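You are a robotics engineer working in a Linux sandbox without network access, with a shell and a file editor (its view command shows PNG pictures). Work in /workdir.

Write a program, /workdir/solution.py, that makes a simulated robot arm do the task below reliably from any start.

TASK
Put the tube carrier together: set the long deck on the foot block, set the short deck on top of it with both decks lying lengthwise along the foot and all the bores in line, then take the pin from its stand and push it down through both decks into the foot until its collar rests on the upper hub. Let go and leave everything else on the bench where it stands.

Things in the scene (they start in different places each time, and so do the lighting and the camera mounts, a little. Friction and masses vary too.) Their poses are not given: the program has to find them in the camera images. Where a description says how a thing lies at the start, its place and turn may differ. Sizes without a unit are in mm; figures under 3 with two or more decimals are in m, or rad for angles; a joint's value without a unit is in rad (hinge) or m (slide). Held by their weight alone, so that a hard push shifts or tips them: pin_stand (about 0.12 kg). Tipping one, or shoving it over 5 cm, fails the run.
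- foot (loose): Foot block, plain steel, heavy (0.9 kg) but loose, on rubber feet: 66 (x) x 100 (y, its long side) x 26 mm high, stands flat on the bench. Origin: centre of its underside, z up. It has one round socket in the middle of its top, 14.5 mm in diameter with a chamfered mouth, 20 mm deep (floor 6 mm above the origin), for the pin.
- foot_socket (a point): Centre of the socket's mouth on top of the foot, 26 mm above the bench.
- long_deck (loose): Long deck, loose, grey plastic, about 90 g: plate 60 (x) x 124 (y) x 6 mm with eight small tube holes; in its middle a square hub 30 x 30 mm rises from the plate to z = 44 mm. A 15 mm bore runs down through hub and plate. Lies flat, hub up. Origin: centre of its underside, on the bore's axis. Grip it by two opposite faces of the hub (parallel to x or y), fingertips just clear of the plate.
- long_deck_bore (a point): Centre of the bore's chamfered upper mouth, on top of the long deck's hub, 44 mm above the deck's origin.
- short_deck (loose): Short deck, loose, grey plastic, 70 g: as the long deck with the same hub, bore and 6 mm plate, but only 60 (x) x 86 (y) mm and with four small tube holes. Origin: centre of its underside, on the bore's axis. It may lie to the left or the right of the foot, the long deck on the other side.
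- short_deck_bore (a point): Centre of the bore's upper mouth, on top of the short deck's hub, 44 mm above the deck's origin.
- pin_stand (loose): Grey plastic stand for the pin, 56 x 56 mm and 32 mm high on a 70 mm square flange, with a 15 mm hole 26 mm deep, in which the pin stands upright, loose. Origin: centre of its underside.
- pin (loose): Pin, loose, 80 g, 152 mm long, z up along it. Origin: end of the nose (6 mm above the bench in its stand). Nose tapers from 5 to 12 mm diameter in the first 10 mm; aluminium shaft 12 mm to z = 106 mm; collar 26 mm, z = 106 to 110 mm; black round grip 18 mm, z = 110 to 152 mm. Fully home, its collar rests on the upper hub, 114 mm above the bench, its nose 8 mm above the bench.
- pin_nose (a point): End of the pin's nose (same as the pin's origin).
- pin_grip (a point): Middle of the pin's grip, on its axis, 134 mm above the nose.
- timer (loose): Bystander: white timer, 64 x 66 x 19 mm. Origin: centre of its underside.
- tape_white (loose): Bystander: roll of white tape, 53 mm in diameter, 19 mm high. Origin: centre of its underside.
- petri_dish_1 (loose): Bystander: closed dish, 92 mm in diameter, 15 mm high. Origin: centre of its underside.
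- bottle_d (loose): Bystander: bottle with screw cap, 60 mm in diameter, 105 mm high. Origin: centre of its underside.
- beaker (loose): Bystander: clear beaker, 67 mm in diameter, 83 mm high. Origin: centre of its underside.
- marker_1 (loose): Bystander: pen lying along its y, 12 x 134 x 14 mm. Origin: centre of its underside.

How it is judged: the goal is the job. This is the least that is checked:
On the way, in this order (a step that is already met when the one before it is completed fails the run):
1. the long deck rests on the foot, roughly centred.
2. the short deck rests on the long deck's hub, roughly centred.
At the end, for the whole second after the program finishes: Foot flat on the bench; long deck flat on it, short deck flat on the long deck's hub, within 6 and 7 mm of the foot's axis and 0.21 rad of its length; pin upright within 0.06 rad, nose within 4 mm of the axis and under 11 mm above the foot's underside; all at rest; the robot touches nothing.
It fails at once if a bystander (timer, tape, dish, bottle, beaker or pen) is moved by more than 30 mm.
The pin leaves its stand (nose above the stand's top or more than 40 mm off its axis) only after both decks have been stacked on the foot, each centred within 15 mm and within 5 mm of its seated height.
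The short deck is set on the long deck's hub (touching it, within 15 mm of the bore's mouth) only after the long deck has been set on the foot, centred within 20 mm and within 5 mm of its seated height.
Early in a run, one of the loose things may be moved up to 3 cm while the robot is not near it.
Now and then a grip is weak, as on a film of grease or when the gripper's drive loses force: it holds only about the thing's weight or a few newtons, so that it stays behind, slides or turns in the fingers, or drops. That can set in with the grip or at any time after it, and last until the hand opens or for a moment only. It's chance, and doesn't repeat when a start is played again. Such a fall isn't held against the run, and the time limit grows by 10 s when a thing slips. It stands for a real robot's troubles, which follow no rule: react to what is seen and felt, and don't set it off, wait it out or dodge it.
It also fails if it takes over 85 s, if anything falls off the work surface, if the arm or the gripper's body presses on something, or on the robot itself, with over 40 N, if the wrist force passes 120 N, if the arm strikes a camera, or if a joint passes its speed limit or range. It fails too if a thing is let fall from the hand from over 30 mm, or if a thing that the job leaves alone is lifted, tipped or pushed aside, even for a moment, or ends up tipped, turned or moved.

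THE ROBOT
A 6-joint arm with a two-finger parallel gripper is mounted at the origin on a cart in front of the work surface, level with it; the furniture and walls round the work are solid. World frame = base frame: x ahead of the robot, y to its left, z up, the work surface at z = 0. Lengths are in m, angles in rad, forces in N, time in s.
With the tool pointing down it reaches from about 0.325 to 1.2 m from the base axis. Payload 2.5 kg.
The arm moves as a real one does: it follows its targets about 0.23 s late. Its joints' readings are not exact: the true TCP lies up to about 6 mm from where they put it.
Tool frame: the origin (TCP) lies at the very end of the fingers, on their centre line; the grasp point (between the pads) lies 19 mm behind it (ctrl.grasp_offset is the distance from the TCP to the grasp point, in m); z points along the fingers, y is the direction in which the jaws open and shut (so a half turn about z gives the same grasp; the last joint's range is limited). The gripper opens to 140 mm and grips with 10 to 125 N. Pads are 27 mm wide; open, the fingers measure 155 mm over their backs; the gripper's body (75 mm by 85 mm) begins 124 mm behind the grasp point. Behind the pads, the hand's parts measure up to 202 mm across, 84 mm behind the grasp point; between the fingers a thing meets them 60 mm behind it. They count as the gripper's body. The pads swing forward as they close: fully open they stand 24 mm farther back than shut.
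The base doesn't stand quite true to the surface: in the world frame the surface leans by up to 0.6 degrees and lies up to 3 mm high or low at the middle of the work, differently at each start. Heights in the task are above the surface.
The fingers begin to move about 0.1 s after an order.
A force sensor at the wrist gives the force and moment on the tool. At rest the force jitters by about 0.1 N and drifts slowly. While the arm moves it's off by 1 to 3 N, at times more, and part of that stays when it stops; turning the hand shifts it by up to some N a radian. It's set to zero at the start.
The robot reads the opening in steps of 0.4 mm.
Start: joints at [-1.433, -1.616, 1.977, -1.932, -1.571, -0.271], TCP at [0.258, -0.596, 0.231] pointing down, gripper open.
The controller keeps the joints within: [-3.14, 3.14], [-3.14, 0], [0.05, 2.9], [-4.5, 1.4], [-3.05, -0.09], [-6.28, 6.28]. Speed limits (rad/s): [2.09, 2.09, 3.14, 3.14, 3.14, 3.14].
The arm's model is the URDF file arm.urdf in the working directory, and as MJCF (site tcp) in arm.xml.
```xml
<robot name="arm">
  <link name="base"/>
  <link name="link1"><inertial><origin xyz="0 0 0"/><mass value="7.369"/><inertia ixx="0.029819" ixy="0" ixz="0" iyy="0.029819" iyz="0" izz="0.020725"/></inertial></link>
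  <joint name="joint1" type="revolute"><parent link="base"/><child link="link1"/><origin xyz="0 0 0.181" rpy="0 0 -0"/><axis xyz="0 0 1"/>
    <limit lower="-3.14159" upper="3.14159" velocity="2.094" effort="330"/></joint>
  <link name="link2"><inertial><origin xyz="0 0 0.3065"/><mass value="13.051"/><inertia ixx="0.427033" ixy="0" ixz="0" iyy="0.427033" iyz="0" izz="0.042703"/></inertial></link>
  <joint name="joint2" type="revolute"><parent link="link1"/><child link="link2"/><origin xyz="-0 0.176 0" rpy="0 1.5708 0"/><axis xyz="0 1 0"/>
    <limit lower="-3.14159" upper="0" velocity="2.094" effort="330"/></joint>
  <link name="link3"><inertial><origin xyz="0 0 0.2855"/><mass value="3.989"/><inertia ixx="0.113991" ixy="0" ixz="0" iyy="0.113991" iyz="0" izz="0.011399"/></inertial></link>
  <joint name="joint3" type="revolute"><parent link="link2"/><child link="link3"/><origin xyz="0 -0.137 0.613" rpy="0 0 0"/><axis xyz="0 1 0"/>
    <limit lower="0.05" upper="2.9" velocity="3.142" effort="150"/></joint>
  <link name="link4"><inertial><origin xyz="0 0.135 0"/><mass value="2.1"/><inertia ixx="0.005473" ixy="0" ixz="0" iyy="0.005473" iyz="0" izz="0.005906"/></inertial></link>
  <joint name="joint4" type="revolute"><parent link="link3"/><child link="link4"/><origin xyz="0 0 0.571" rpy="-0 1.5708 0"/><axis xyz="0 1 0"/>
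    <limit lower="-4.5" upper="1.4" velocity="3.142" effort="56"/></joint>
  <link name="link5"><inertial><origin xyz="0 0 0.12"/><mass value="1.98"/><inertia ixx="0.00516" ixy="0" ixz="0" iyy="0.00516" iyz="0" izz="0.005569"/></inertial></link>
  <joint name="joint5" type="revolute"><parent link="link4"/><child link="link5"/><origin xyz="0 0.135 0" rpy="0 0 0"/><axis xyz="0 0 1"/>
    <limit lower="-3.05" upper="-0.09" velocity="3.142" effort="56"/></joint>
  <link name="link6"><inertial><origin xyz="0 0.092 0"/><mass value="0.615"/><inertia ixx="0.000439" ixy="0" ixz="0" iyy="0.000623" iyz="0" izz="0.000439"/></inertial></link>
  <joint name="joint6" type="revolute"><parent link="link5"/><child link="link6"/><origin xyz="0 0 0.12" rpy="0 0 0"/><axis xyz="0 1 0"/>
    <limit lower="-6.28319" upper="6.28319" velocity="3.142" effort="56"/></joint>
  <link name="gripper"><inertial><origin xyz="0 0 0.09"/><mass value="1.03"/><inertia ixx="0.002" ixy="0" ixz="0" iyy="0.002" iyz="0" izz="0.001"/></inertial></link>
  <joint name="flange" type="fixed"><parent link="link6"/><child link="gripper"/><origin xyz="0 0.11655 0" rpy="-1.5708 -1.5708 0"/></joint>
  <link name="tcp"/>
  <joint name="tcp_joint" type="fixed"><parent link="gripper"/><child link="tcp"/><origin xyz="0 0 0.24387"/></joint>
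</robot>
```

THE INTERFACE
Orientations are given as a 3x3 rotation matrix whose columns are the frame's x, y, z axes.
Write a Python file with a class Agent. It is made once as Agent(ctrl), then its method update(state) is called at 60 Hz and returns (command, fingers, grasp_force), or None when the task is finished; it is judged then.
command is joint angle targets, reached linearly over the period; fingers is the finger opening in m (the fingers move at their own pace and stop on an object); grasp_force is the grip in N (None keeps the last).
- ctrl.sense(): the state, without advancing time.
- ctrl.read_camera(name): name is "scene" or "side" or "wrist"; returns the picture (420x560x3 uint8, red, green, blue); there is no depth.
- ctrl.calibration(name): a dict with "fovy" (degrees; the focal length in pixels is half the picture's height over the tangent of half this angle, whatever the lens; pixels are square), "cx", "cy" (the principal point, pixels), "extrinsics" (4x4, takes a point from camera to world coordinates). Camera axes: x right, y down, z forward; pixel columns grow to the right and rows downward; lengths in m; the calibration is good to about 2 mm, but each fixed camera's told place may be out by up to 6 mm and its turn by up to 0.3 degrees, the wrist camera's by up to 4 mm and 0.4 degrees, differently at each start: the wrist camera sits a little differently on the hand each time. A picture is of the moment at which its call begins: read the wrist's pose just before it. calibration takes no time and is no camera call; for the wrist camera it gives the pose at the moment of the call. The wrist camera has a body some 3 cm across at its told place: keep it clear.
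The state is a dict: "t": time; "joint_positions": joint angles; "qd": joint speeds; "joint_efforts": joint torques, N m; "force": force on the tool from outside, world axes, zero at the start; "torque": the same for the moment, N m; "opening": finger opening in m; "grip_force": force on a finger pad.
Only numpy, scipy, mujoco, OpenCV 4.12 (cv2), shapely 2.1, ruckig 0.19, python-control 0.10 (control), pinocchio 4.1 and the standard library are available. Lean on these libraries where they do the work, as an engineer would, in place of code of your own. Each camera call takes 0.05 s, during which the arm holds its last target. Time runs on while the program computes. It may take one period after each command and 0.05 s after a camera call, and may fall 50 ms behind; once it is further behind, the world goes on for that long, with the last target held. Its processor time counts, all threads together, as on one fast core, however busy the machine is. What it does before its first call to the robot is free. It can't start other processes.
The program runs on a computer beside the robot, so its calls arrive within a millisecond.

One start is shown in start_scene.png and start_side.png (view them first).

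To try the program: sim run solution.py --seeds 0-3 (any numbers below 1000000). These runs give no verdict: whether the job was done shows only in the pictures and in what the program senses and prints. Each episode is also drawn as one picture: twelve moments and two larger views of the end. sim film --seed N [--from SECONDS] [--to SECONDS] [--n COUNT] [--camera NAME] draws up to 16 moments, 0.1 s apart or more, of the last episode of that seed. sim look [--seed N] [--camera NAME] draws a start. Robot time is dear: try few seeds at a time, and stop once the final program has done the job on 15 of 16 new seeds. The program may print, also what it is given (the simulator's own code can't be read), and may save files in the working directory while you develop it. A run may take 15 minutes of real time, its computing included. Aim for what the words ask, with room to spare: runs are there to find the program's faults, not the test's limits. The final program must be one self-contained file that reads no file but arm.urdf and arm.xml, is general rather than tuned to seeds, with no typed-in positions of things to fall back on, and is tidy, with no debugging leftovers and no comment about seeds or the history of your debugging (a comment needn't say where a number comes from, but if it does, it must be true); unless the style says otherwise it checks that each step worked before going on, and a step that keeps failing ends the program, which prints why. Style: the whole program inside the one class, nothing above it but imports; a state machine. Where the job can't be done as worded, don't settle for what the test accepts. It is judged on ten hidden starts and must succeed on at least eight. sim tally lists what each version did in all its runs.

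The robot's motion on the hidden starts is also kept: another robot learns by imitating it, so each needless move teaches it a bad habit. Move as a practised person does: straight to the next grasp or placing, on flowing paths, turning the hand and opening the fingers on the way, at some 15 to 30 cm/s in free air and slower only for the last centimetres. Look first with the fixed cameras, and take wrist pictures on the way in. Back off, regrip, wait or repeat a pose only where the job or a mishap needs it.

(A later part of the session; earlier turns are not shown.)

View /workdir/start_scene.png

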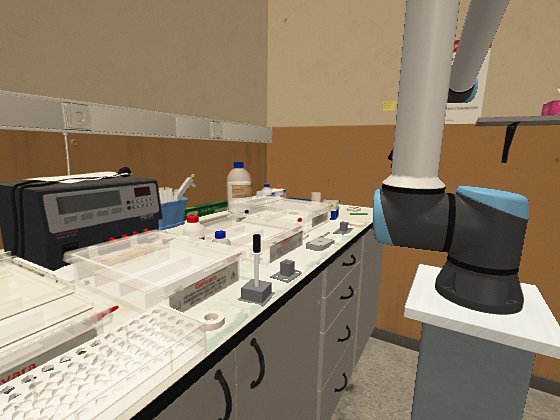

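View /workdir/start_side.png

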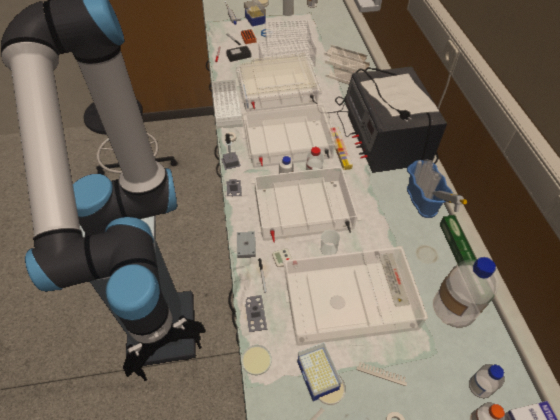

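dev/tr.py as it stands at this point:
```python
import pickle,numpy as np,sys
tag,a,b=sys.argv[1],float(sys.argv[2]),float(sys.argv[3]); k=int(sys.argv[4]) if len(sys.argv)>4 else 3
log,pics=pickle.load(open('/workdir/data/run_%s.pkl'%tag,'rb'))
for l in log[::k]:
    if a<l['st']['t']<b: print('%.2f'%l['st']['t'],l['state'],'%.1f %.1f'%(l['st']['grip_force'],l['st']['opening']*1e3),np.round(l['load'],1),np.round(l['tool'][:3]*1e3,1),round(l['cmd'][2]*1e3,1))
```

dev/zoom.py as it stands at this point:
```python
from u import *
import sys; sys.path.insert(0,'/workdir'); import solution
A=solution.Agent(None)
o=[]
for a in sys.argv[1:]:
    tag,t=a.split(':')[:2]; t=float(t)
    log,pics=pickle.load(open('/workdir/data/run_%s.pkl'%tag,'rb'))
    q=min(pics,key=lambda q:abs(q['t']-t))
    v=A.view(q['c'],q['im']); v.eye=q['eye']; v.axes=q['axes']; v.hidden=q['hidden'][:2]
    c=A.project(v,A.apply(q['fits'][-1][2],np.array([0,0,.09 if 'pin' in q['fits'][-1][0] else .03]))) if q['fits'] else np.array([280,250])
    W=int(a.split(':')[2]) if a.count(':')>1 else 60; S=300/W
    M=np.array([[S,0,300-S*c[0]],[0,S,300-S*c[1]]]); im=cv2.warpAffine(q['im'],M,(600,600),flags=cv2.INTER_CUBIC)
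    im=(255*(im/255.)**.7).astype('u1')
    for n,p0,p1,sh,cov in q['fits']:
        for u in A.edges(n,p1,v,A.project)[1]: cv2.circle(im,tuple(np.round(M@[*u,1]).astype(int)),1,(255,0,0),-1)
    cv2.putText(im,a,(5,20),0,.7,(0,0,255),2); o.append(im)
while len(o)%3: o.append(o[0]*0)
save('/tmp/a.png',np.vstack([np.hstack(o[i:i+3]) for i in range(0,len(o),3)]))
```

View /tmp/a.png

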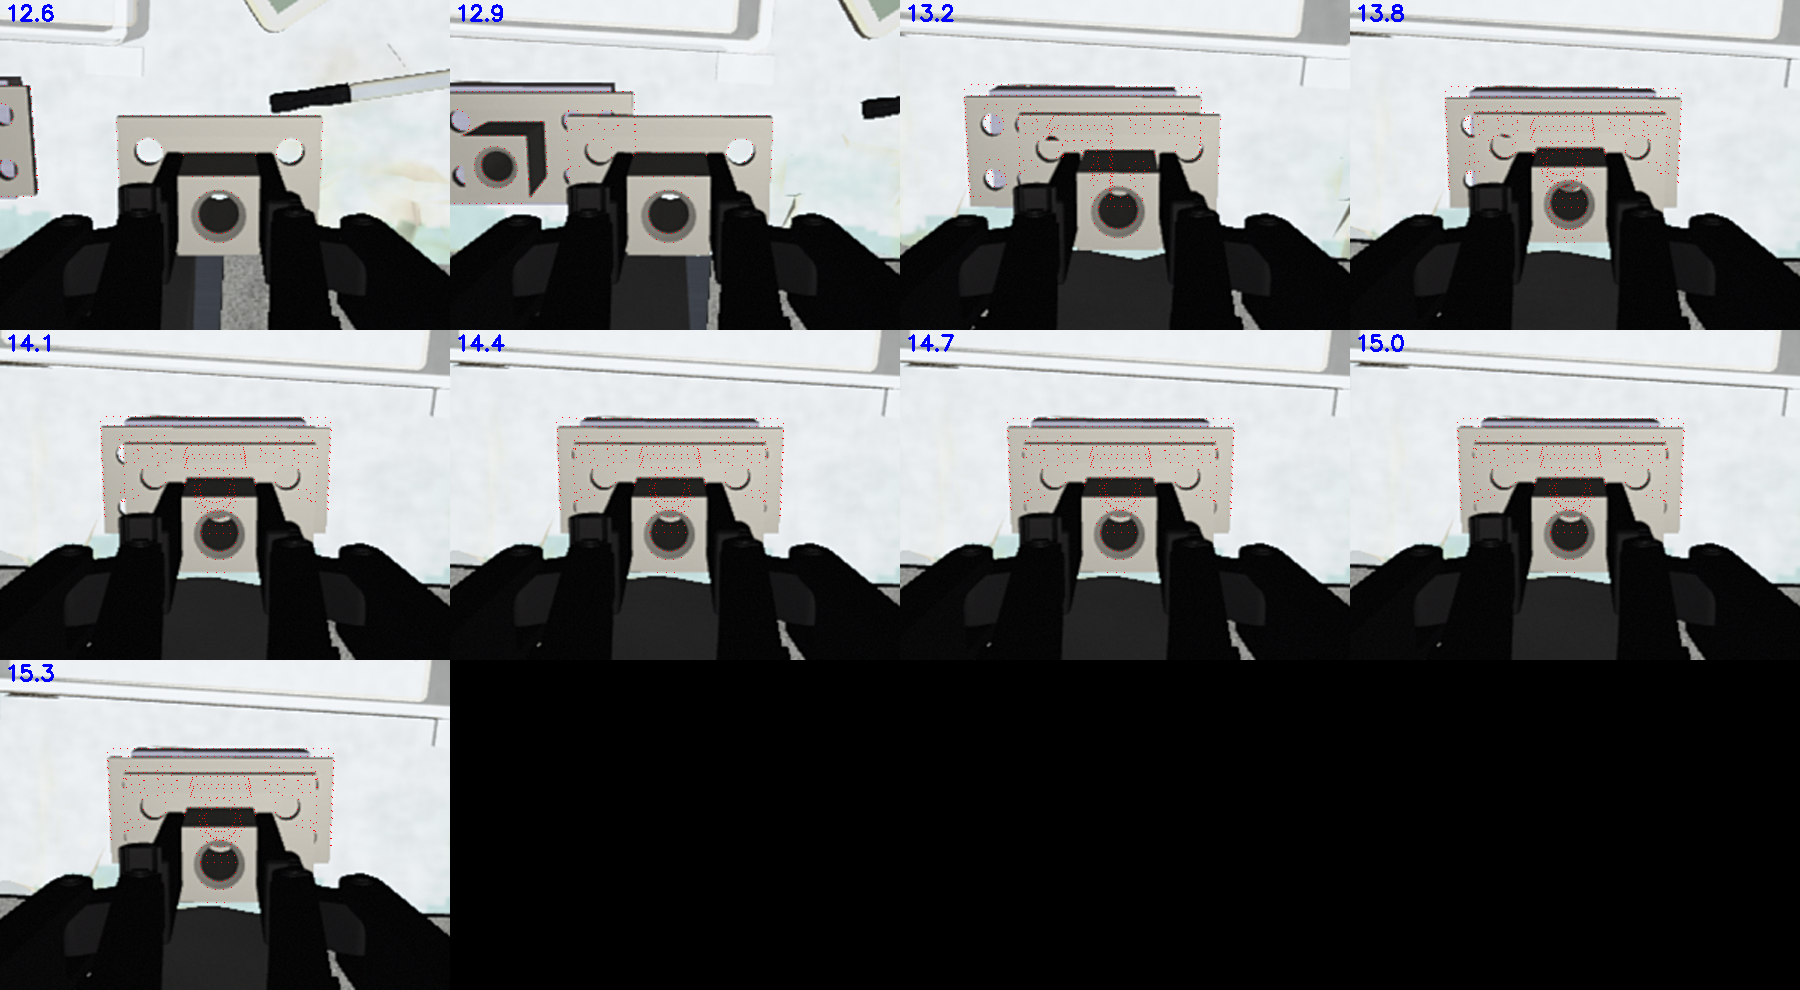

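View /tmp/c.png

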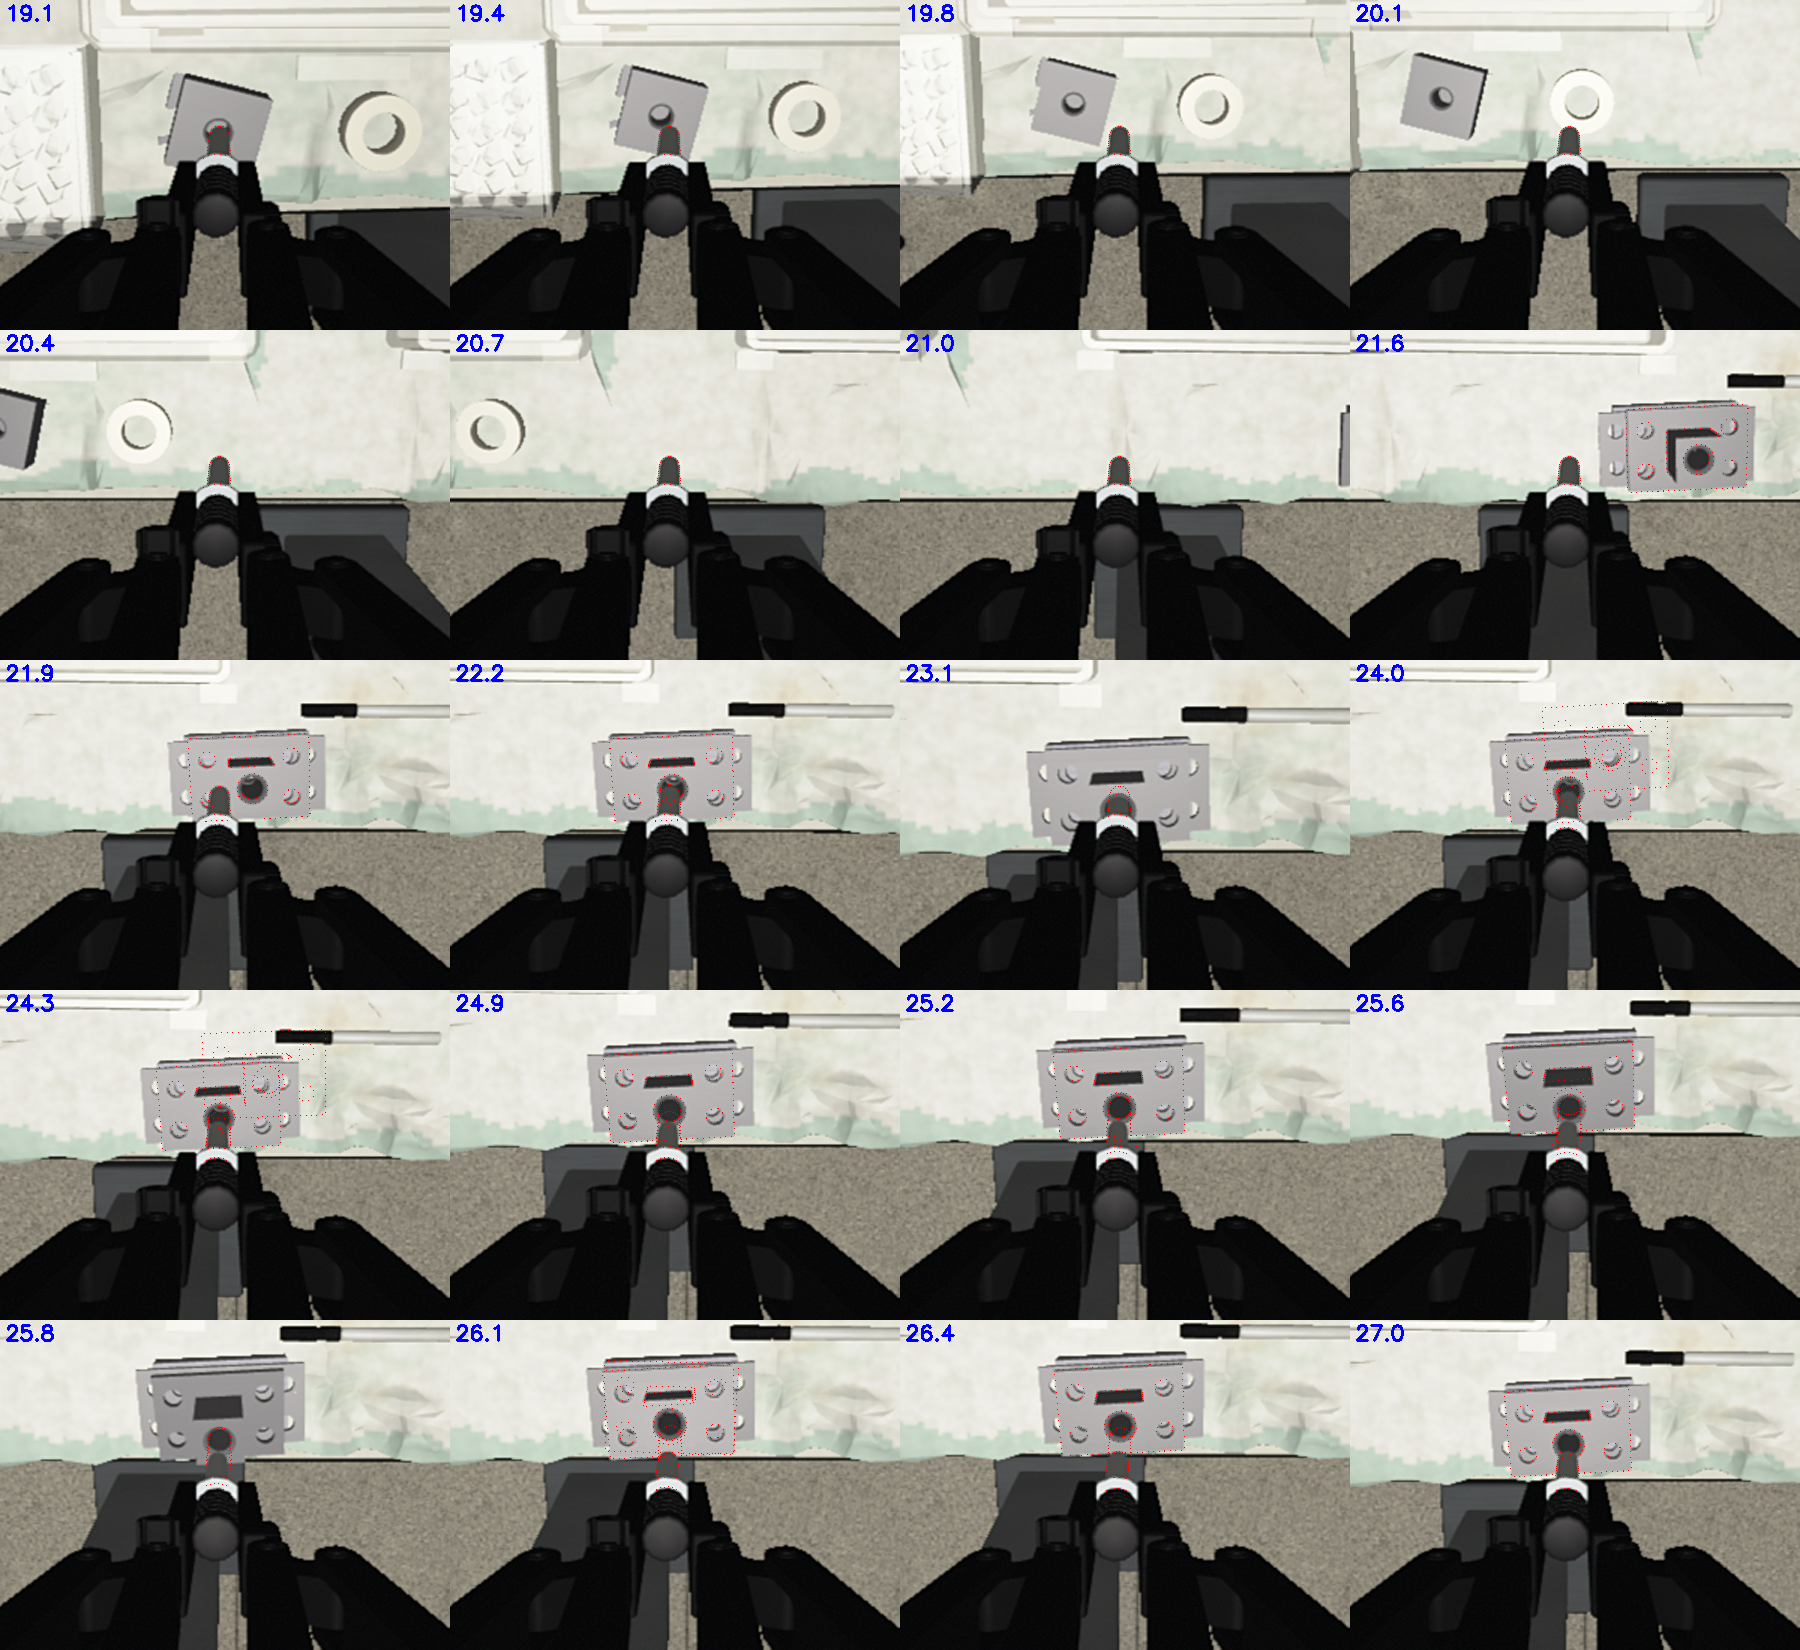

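```bash
cd /workdir; python dev/tr.py 31114 22.9 23.3 1; python dev/tr.py 31114 18.4 19.3 2; python dev/tr.py 31114 27.2 29.2 4; python dev/zoom.py 31114:14.7:80 31114:21.9:80 31114:22.2:50 31114:23.1:50 31114:24.0:50 31114:29.6:80; sim tally | tail -3
```

View /tmp/a.png

```text
22.92 seat 28.9 16.2 [-0.3  0.5  0. ] [ 480.2 -130.3  205.5] 182.1
22.93 seat 28.9 16.2 [-0.   0.1  0.3] [ 480.2 -130.3  203.8] 180.5
22.95 seat 28.9 16.2 [ 0.  -0.2  0.7] [ 480.2 -130.3  202.2] 178.8
22.97 seat 28.9 16.2 [ 0.2 -0.1  0.4] [ 480.2 -130.3  200.6] 177.1
22.98 seat 28.9 16.2 [0.3 0.  0. ] [ 480.2 -130.3  199. ] 175.5
23.00 seat 28.9 16.2 [ 0.5 -0.2 -0.5] [ 480.2 -130.3  197.3] 173.8
23.02 seat 28.9 16.2 [ 0.7 -0.1 -0.7] [ 480.2 -130.3  195.7] 172.1
23.03 seat 28.9 16.2 [ 0.8 -0.1 -0.4] [ 480.2 -130.3  194. ] 170.5
23.05 seat 28.9 16.2 [ 0.4  0.1 -0.4] [ 480.2 -130.3  192.3] 168.8
23.07 seat 32.2 16.2 [-1.4  1.5 13.9] [ 480.2 -130.3  190.7] 190.7
23.08 back_off 32.5 16.2 [-1.4  1.8 26.9] [ 480.6 -130.6  189.6] 190.7
23.15 back_off 31.2 16.2 [ 2.4  0.6 17.9] [ 482.4 -131.8  186.3] 190.9
23.17 back_off 31.1 16.2 [ 1.  -0.2  7.6] [ 482.1 -131.6  185.5] 191.5
23.18 back_off 31.2 16.2 [ 0.3 -0.1  3.1] [ 481.3 -131.1  184.6] 192.0
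23.20 back_off 31.2 16.2 [-0.   0.   0.2] [ 480.7 -130.7  184.2] 192.7
23.22 back_off 31.2 16.2 [-0.1 -0.  -1. ] [ 480.4 -130.5  184.1] 193.5
23.23 back_off 31.2 16.2 [ 0.1  0.3 -1.3] [ 480.2 -130.4  184.4] 194.5
23.25 back_off 31.1 16.2 [ 0.1  0.3 -1.2] [ 480.1 -130.3  184.8] 195.7
23.27 back_off 31.1 16.2 [ 0.1  0.2 -1.1] [ 480.1 -130.3  185.4] 197.0
23.28 back_off 31.1 16.2 [ 0.4  0.1 -0.9] [ 480.1 -130.2  186. ] 198.4
18.42 grip 0.0 51.9 [-0.2 -0.1  0.2] [493.8 456.7 126.4] 125.9
18.45 grip 0.0 46.2 [0.  0.1 0. ] [493.8 456.7 126.3] 125.9
18.48 grip 0.0 38.0 [ 0.1 -0.  -0.1] [493.8 456.7 126.2] 125.9
18.52 grip 0.0 29.7 [ 0.1 -0.2  0.1] [493.8 456.7 126.1] 125.9
18.55 grip 0.0 21.4 [ 0.2 -0.1 -0.1] [493.8 456.7 126. ] 125.9
18.58 lift 25.9 16.5 [ 0.2 -0.2  1.1] [493.8 456.7 126.1] 125.9
18.67 lift 26.0 16.5 [ 0.1 -0.1  1.3] [493.9 456.7 126.1] 126.4
18.70 lift 26.0 16.5 [-0.1 -0.1  1.3] [493.9 456.7 126. ] 127.9
18.73 lift 26.0 16.5 [ 0.  -0.1  1.4] [493.9 456.7 126. ] 129.7
18.77 lift 26.0 16.5 [-0.1 -0.   0.8] [493.9 456.7 126.1] 132.4
18.80 lift 25.9 16.5 [-0.1  0.1 -0.7] [493.8 456.7 126.3] 135.8
18.83 lift 25.9 16.5 [ 0.1 -0.1 -1.4] [493.7 456.7 126.7] 140.0
18.87 lift 25.9 16.5 [-0.3 -0.  -1.5] [493.6 456.6 127.4] 145.0
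18.90 lift 25.9 16.5 [ 0.1  0.1 -1.7] [493.6 456.6 128.7] 150.6
18.93 lift 25.9 16.5 [-0.  -0.1 -1.5] [493.6 456.6 130.5] 156.8
18.97 lift 25.9 16.5 [-0.   0.5 -1.3] [493.5 456.6 132.8] 163.3
19.00 lift 25.8 16.5 [-0.2  0.2 -1.4] [493.5 456.6 135.8] 170.0
19.03 lift 25.8 16.5 [-0.3  0.3 -1.4] [493.6 456.6 139.3] 176.7
19.07 lift 12.9 17.3 [ 0.2  0.  -1.5] [493.6 456.6 143.5] 183.3
19.10 lift 9.1 17.3 [-0.3 -0.1 -1.6] [493.7 456.6 148.2] 190.0
19.13 lift 8.2 17.3 [ 0.  -0.  -1.7] [493.7 456.7 153.4] 196.7
19.22 carry 28.7 16.2 [ 0.1 -0.3 -1.4] [493.9 456.8 167.7] 210.0
19.25 carry 28.7 16.2 [ 0.1 -0.8  0.4] [494.  456.9 173.5] 219.9
19.28 carry 28.7 16.2 [-0.2 -0.4  0.2] [494.1 456.9 178.9] 226.3
27.22 carry 31.1 16.2 [-0.7 -0.2 -0.8] [ 478.5 -129.8  239.3] 237.4
27.28 carry 31.1 16.2 [-0.7  0.3 -0.5] [ 478.5 -129.8  238.4] 237.4
27.35 seat 31.1 16.2 [-0.4  0.1 -0.1] [ 478.5 -129.8  237.9] 237.1
27.42 seat 31.1 16.2 [ 0.   0.  -0.1] [ 478.5 -129.8  237.6] 235.4
27.48 seat 31.1 16.2 [-0.1 -0.1 -0.1] [ 478.5 -129.8  237.4] 231.1
27.55 seat 31.1 16.2 [-0.3  0.  -0.3] [ 478.5 -129.9  236.5] 224.9
27.62 seat 31.1 16.2 [ 0.7 -0.4  0. ] [ 478.6 -129.9  234.5] 218.2
27.68 seat 31.1 16.2 [ 0.1 -0.9  0.7] [ 478.6 -129.9  231. ] 211.5
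27.75 seat 31.1 16.2 [-0.3 -0.4  0.8] [ 478.7 -129.9  226.1] 204.9
27.82 seat 31.1 16.2 [ 0.  -0.5  0.7] [ 478.6 -129.9  220.5] 198.2
27.88 seat 31.1 16.2 [ 0.   0.4 -0.2] [ 478.7 -129.9  214.4] 191.5
27.95 seat 31.1 16.2 [ 0.7  0.4 -0.9] [ 478.6 -129.9  208.1] 184.9
28.02 seat 31.1 16.2 [ 0.2 -0.  -0.9] [ 478.6 -129.9  201.5] 178.2
28.08 seat 31.1 16.2 [ 0.4 -0.2 -0.3] [ 478.6 -129.9  195. ] 171.5
28.15 seat 31.1 16.2 [ 0.6 -0.3 -1. ] [ 478.6 -129.9  188.4] 164.9
28.22 seat 31.3 16.2 [-1.  -0.7  0.7] [ 478.6 -130.   181.8] 158.2
28.28 seat 31.1 16.2 [-1.8 -0.5  1.3] [ 478.6 -130.   175.2] 151.5
28.35 seat 31.1 16.2 [-1.8  0.   2. ] [ 478.6 -130.   168.5] 144.9
28.42 seat 31.1 16.2 [-1.  -0.1  1.8] [ 478.6 -130.   161.8] 138.2
28.48 seat 31.1 16.2 [-1.1  0.3  1. ] [ 478.6 -130.   155.2] 132.3
28.55 seat 31.1 16.2 [-1.   0.1  0.4] [ 478.6 -130.   148.5] 128.4
28.62 seat 31.1 16.2 [-1.  -0.5 -0.1] [ 478.6 -130.   142.2] 127.0
28.68 seat 31.1 16.2 [-1.  -0.6 -0.2] [ 478.5 -130.   136.7] 126.9
28.75 seat 31.1 16.2 [-0.1 -0.7  0.2] [ 478.4 -129.9  132.7] 126.7
28.82 seat 31.1 16.2 [-0.7 -0.6  0.6] [ 478.4 -129.9  130.2] 126.2
28.88 seat 31.1 16.2 [-0.6 -0.5  0.4] [ 478.4 -129.9  128.6] 125.8
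28.95 seat 31.1 16.2 [-0.7 -1.   0.5] [ 478.4 -129.9  127.6] 125.3
29.02 seat 31.1 16.2 [-0.5 -0.7  1. ] [ 478.4 -129.9  126.8] 124.8
29.08 release 32.1 16.2 [-1.9  1.1 10.4] [ 478.7 -130.1  126.5] 126.7
29.15 release 0.0 18.8 [-0.7  1.2  6.6] [ 478.8 -130.2  126.5] 126.7
version 6, dev/logged.py: 4 runs, on seeds 2-5; peak wrist force 26 N, highest fall 0 mm, largest shift of a thing to be left alone 0 mm
version 7, dev/logged.py: 4 runs, on seeds 2-5; peak wrist force 38 N, highest fall 19 mm, largest shift of a thing to be left alone 1 mm
The program as it stands hasn't run.
```

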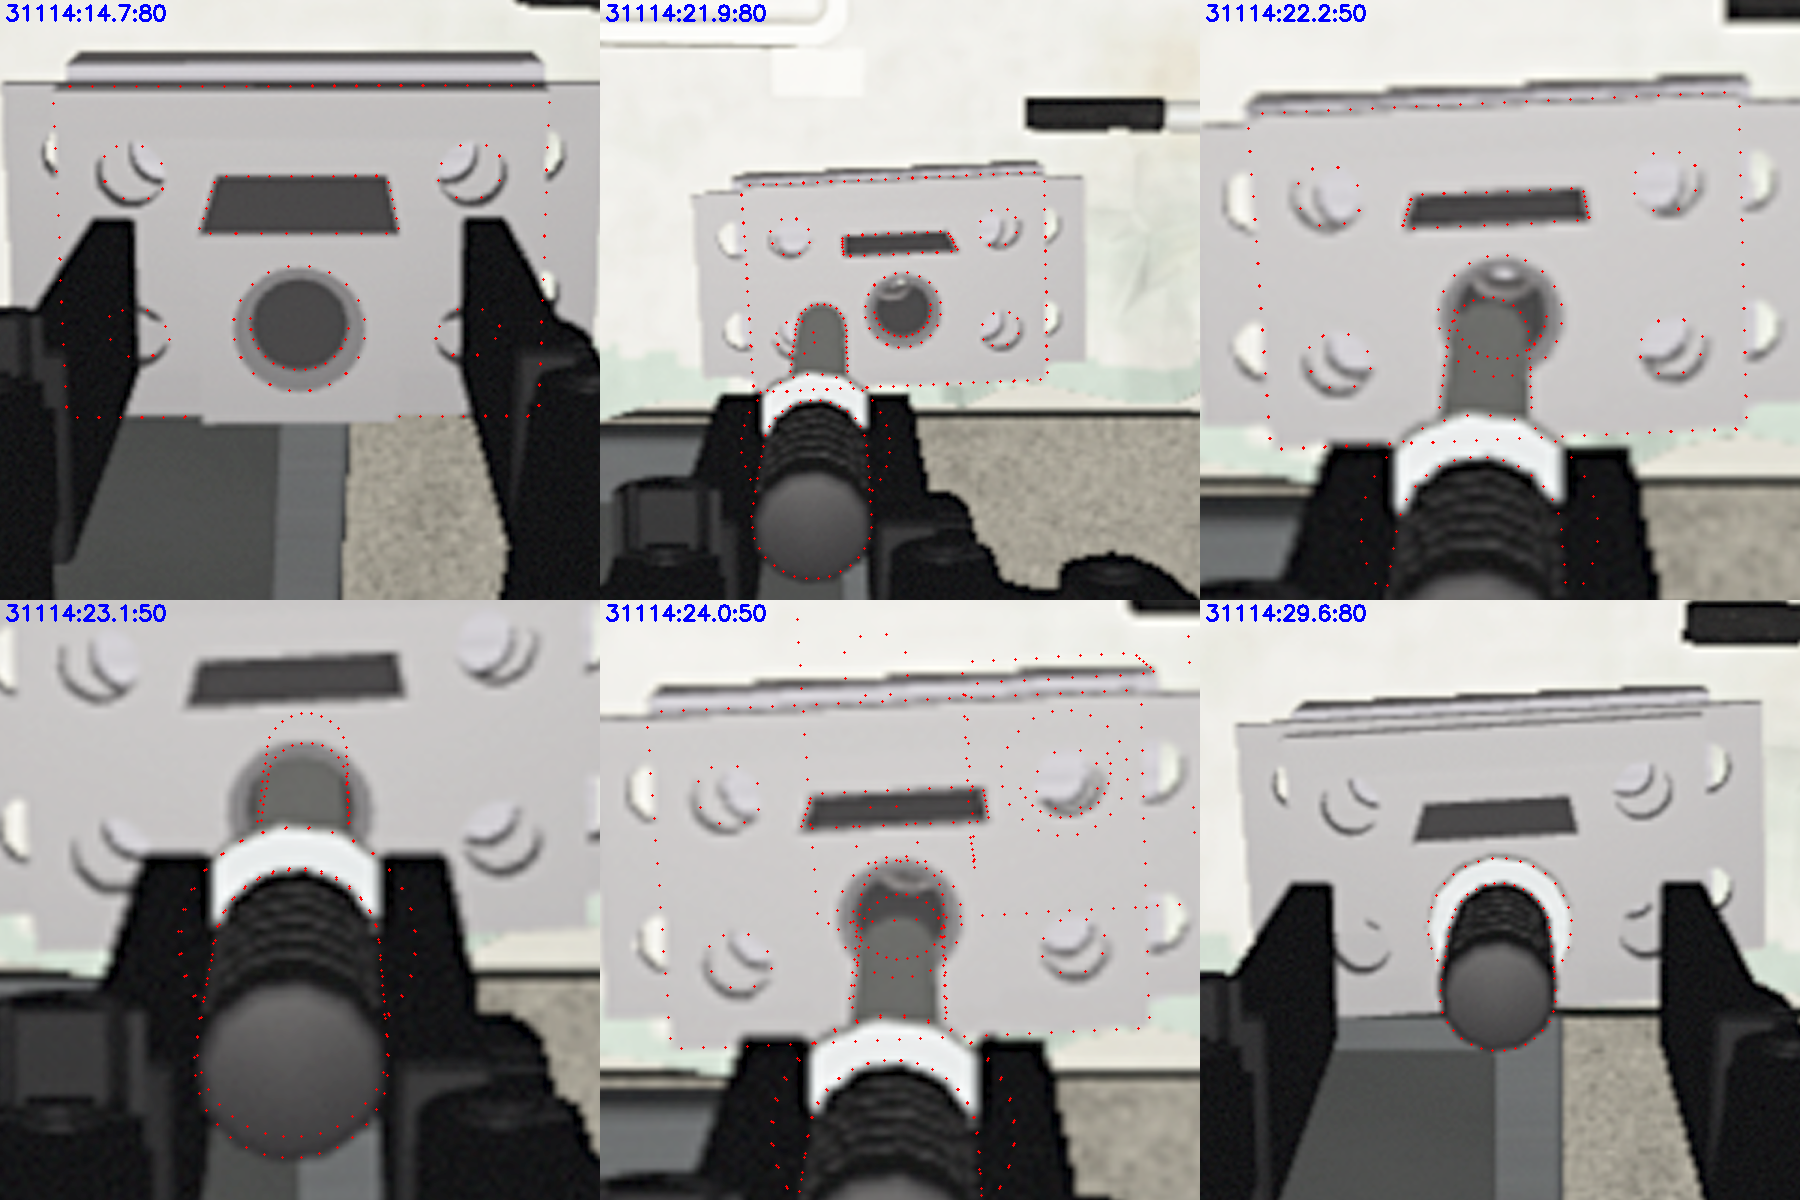

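```bash
cd /workdir; python dev/show.py 31114 5.5 15 2>/dev/null| cut -c1-260
```

```text
5.7 | H:long deck 1.00 [  0.1  -0.8 -14.1] [ 0.1 -0.2  0. ] | foot 0.85 [ 4.755e+02 -1.326e+02  2.000e-01] [ 0.  -0.   2.6] 
6.0 | H:long deck 0.96 [  0.1  -0.8 -14.2] [ 0.2 -0.3  0.1] | foot 0.98 [ 475.8 -132.4    0.6] [ 0.  -0.   2.7] | foot 0.98 [ 475.8 -132.4    0.6] [ 0.  -0.   2.7] 
6.3 | H:long deck 0.15 [  0.2  -0.8 -17.6] [ 0.1 -0.3  0.1] | H:long deck 0.98 [  0.4  -1.5 -31.3] [-0.1 -0.6  0.3] | foot 1.00 [ 475.9 -132.4    0.7] [ 0.  -0.   2.6] | foot 1.00 [ 475.9 -132.3    0.5] [ 0.  -0.   2.7] 
6.9 | H:long deck 0.92 [  0.1  -0.9 -29.7] [ 0.2 -0.3  0.2] | foot 1.00 [ 475.8 -132.4    1.9] [ 0.  -0.   2.7] | foot 1.00 [ 475.8 -132.4    1.1] [ 0.  -0.   2.7] 
7.2 | H:long deck 0.93 [  0.2  -0.8 -29.8] [ 0.2 -0.4  0.1] | foot 1.00 [ 475.9 -132.2    0.7] [ 0.  -0.   2.6] | foot 1.00 [ 475.9 -132.2    0.5] [ 0.  -0.   2.6] 
8.6 | long deck 0.98 [ 475.5 -131.9   27.2] [ 0.  -0.1  2.6] | long deck 0.98 [ 475.5 -131.9   27.3] [ 0.  -0.   2.6] 
8.9 | short deck 0.86 [473.1  58.1   1.9] [  0.   -0.1 -10.4] 
9.2 | short deck 0.87 [473.3  58.2   2.4] [  0.1  -0.1 -10.3] | short deck 0.87 [473.2  58.2   2.3] [  0.   -0.1 -10.4] 
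9.5 | short deck 0.90 [473.4  58.7   2.4] [  0.1  -0.1 -10.4] | short deck 0.89 [473.3  58.7   2.3] [  0.   -0.1 -10.4] 
9.8 | short deck 0.89 [473.4  59.3   2.3] [  0.   -0.2 -10.3] | short deck 0.88 [473.4  59.3   2.2] [  0.   -0.1 -10.3] 
10.1 | short deck 0.94 [473.5  59.4   1.6] [  0.1  -0.2 -10.2] | short deck 0.94 [473.4  59.4   1.6] [  0.   -0.2 -10.3] 
10.9 | H:short deck 0.97 [  0.6  -0.8 -14.3] [ 0.1 -0.4  0.1] 
11.2 | H:short deck 0.86 [  1.   -0.8 -15. ] [ 0.1 -1.3  0. ] 
11.6 | H:short deck 1.00 [  0.6  -0.7 -14.2] [ 0.2 -0.5  0. ] | long deck 0.92 [ 475.4 -131.4   26. ] [ 0.  -0.   2.3] | long deck 0.92 [ 475.5 -131.3   26.2] [ 0.  -0.   2.4] 
11.9 | H:short deck 1.00 [  0.6  -0.8 -14.3] [ 0.2 -0.5  0. ] | long deck 0.93 [ 475.2 -131.3   26.2] [ 0.1 -0.1  2.5] | long deck 0.93 [ 475.2 -131.3   26.2] [ 0.  -0.1  2.5] 
12.2 | H:short deck 0.93 [  0.6  -0.8 -14.3] [ 0.2 -0.5  0. ] | long deck 1.00 [ 475.3 -131.5   26.7] [ 0.1 -0.2  2.6] | long deck 1.00 [ 475.3 -131.5   26.6] [ 0.  -0.1  2.6] 
12.5 | H:short deck 0.90 [  0.6  -0.8 -14.3] [ 0.2 -0.6 -0. ] | long deck 0.53 [ 481.1 -131.4   26.3] [ 0.  -0.1  2.5] | long deck 0.00 [ 475.3 -131.5   26.4] [ 0.  -0.1  2.6] 
12.8 | H:short deck 0.87 [  0.6  -0.8 -14.3] [ 0.2 -0.5  0. ] | long deck 0.69 [ 481.5 -131.6   26.5] [ 0.  -0.1  2.5] | long deck 0.00 [ 475.3 -131.5   26.4] [ 0.  -0.1  2.6] 
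13.1 | H:short deck 0.87 [  0.6  -0.8 -14.3] [ 0.2 -0.6 -0. ] | long deck 0.71 [ 481.6 -131.5   26.5] [ 0.  -0.1  2.5] | long deck 0.71 [ 481.6 -131.5   26.5] [ 0.  -0.1  2.5] 
13.4 | H:short deck 0.86 [  0.6  -0.8 -14.3] [ 0.2 -0.5 -0. ] | long deck 0.00 [ 481.6 -131.5   26.5] [ 0.  -0.1  2.5] | long deck 0.00 [ 481.6 -131.5   26.5] [ 0.  -0.1  2.5] 
14.7 | short deck 0.82 [ 481.4 -131.7   71. ] [ 0.  -0.1  2.6] | short deck 0.82 [ 481.3 -131.7   71. ] [ 0.  -0.   2.6]
```

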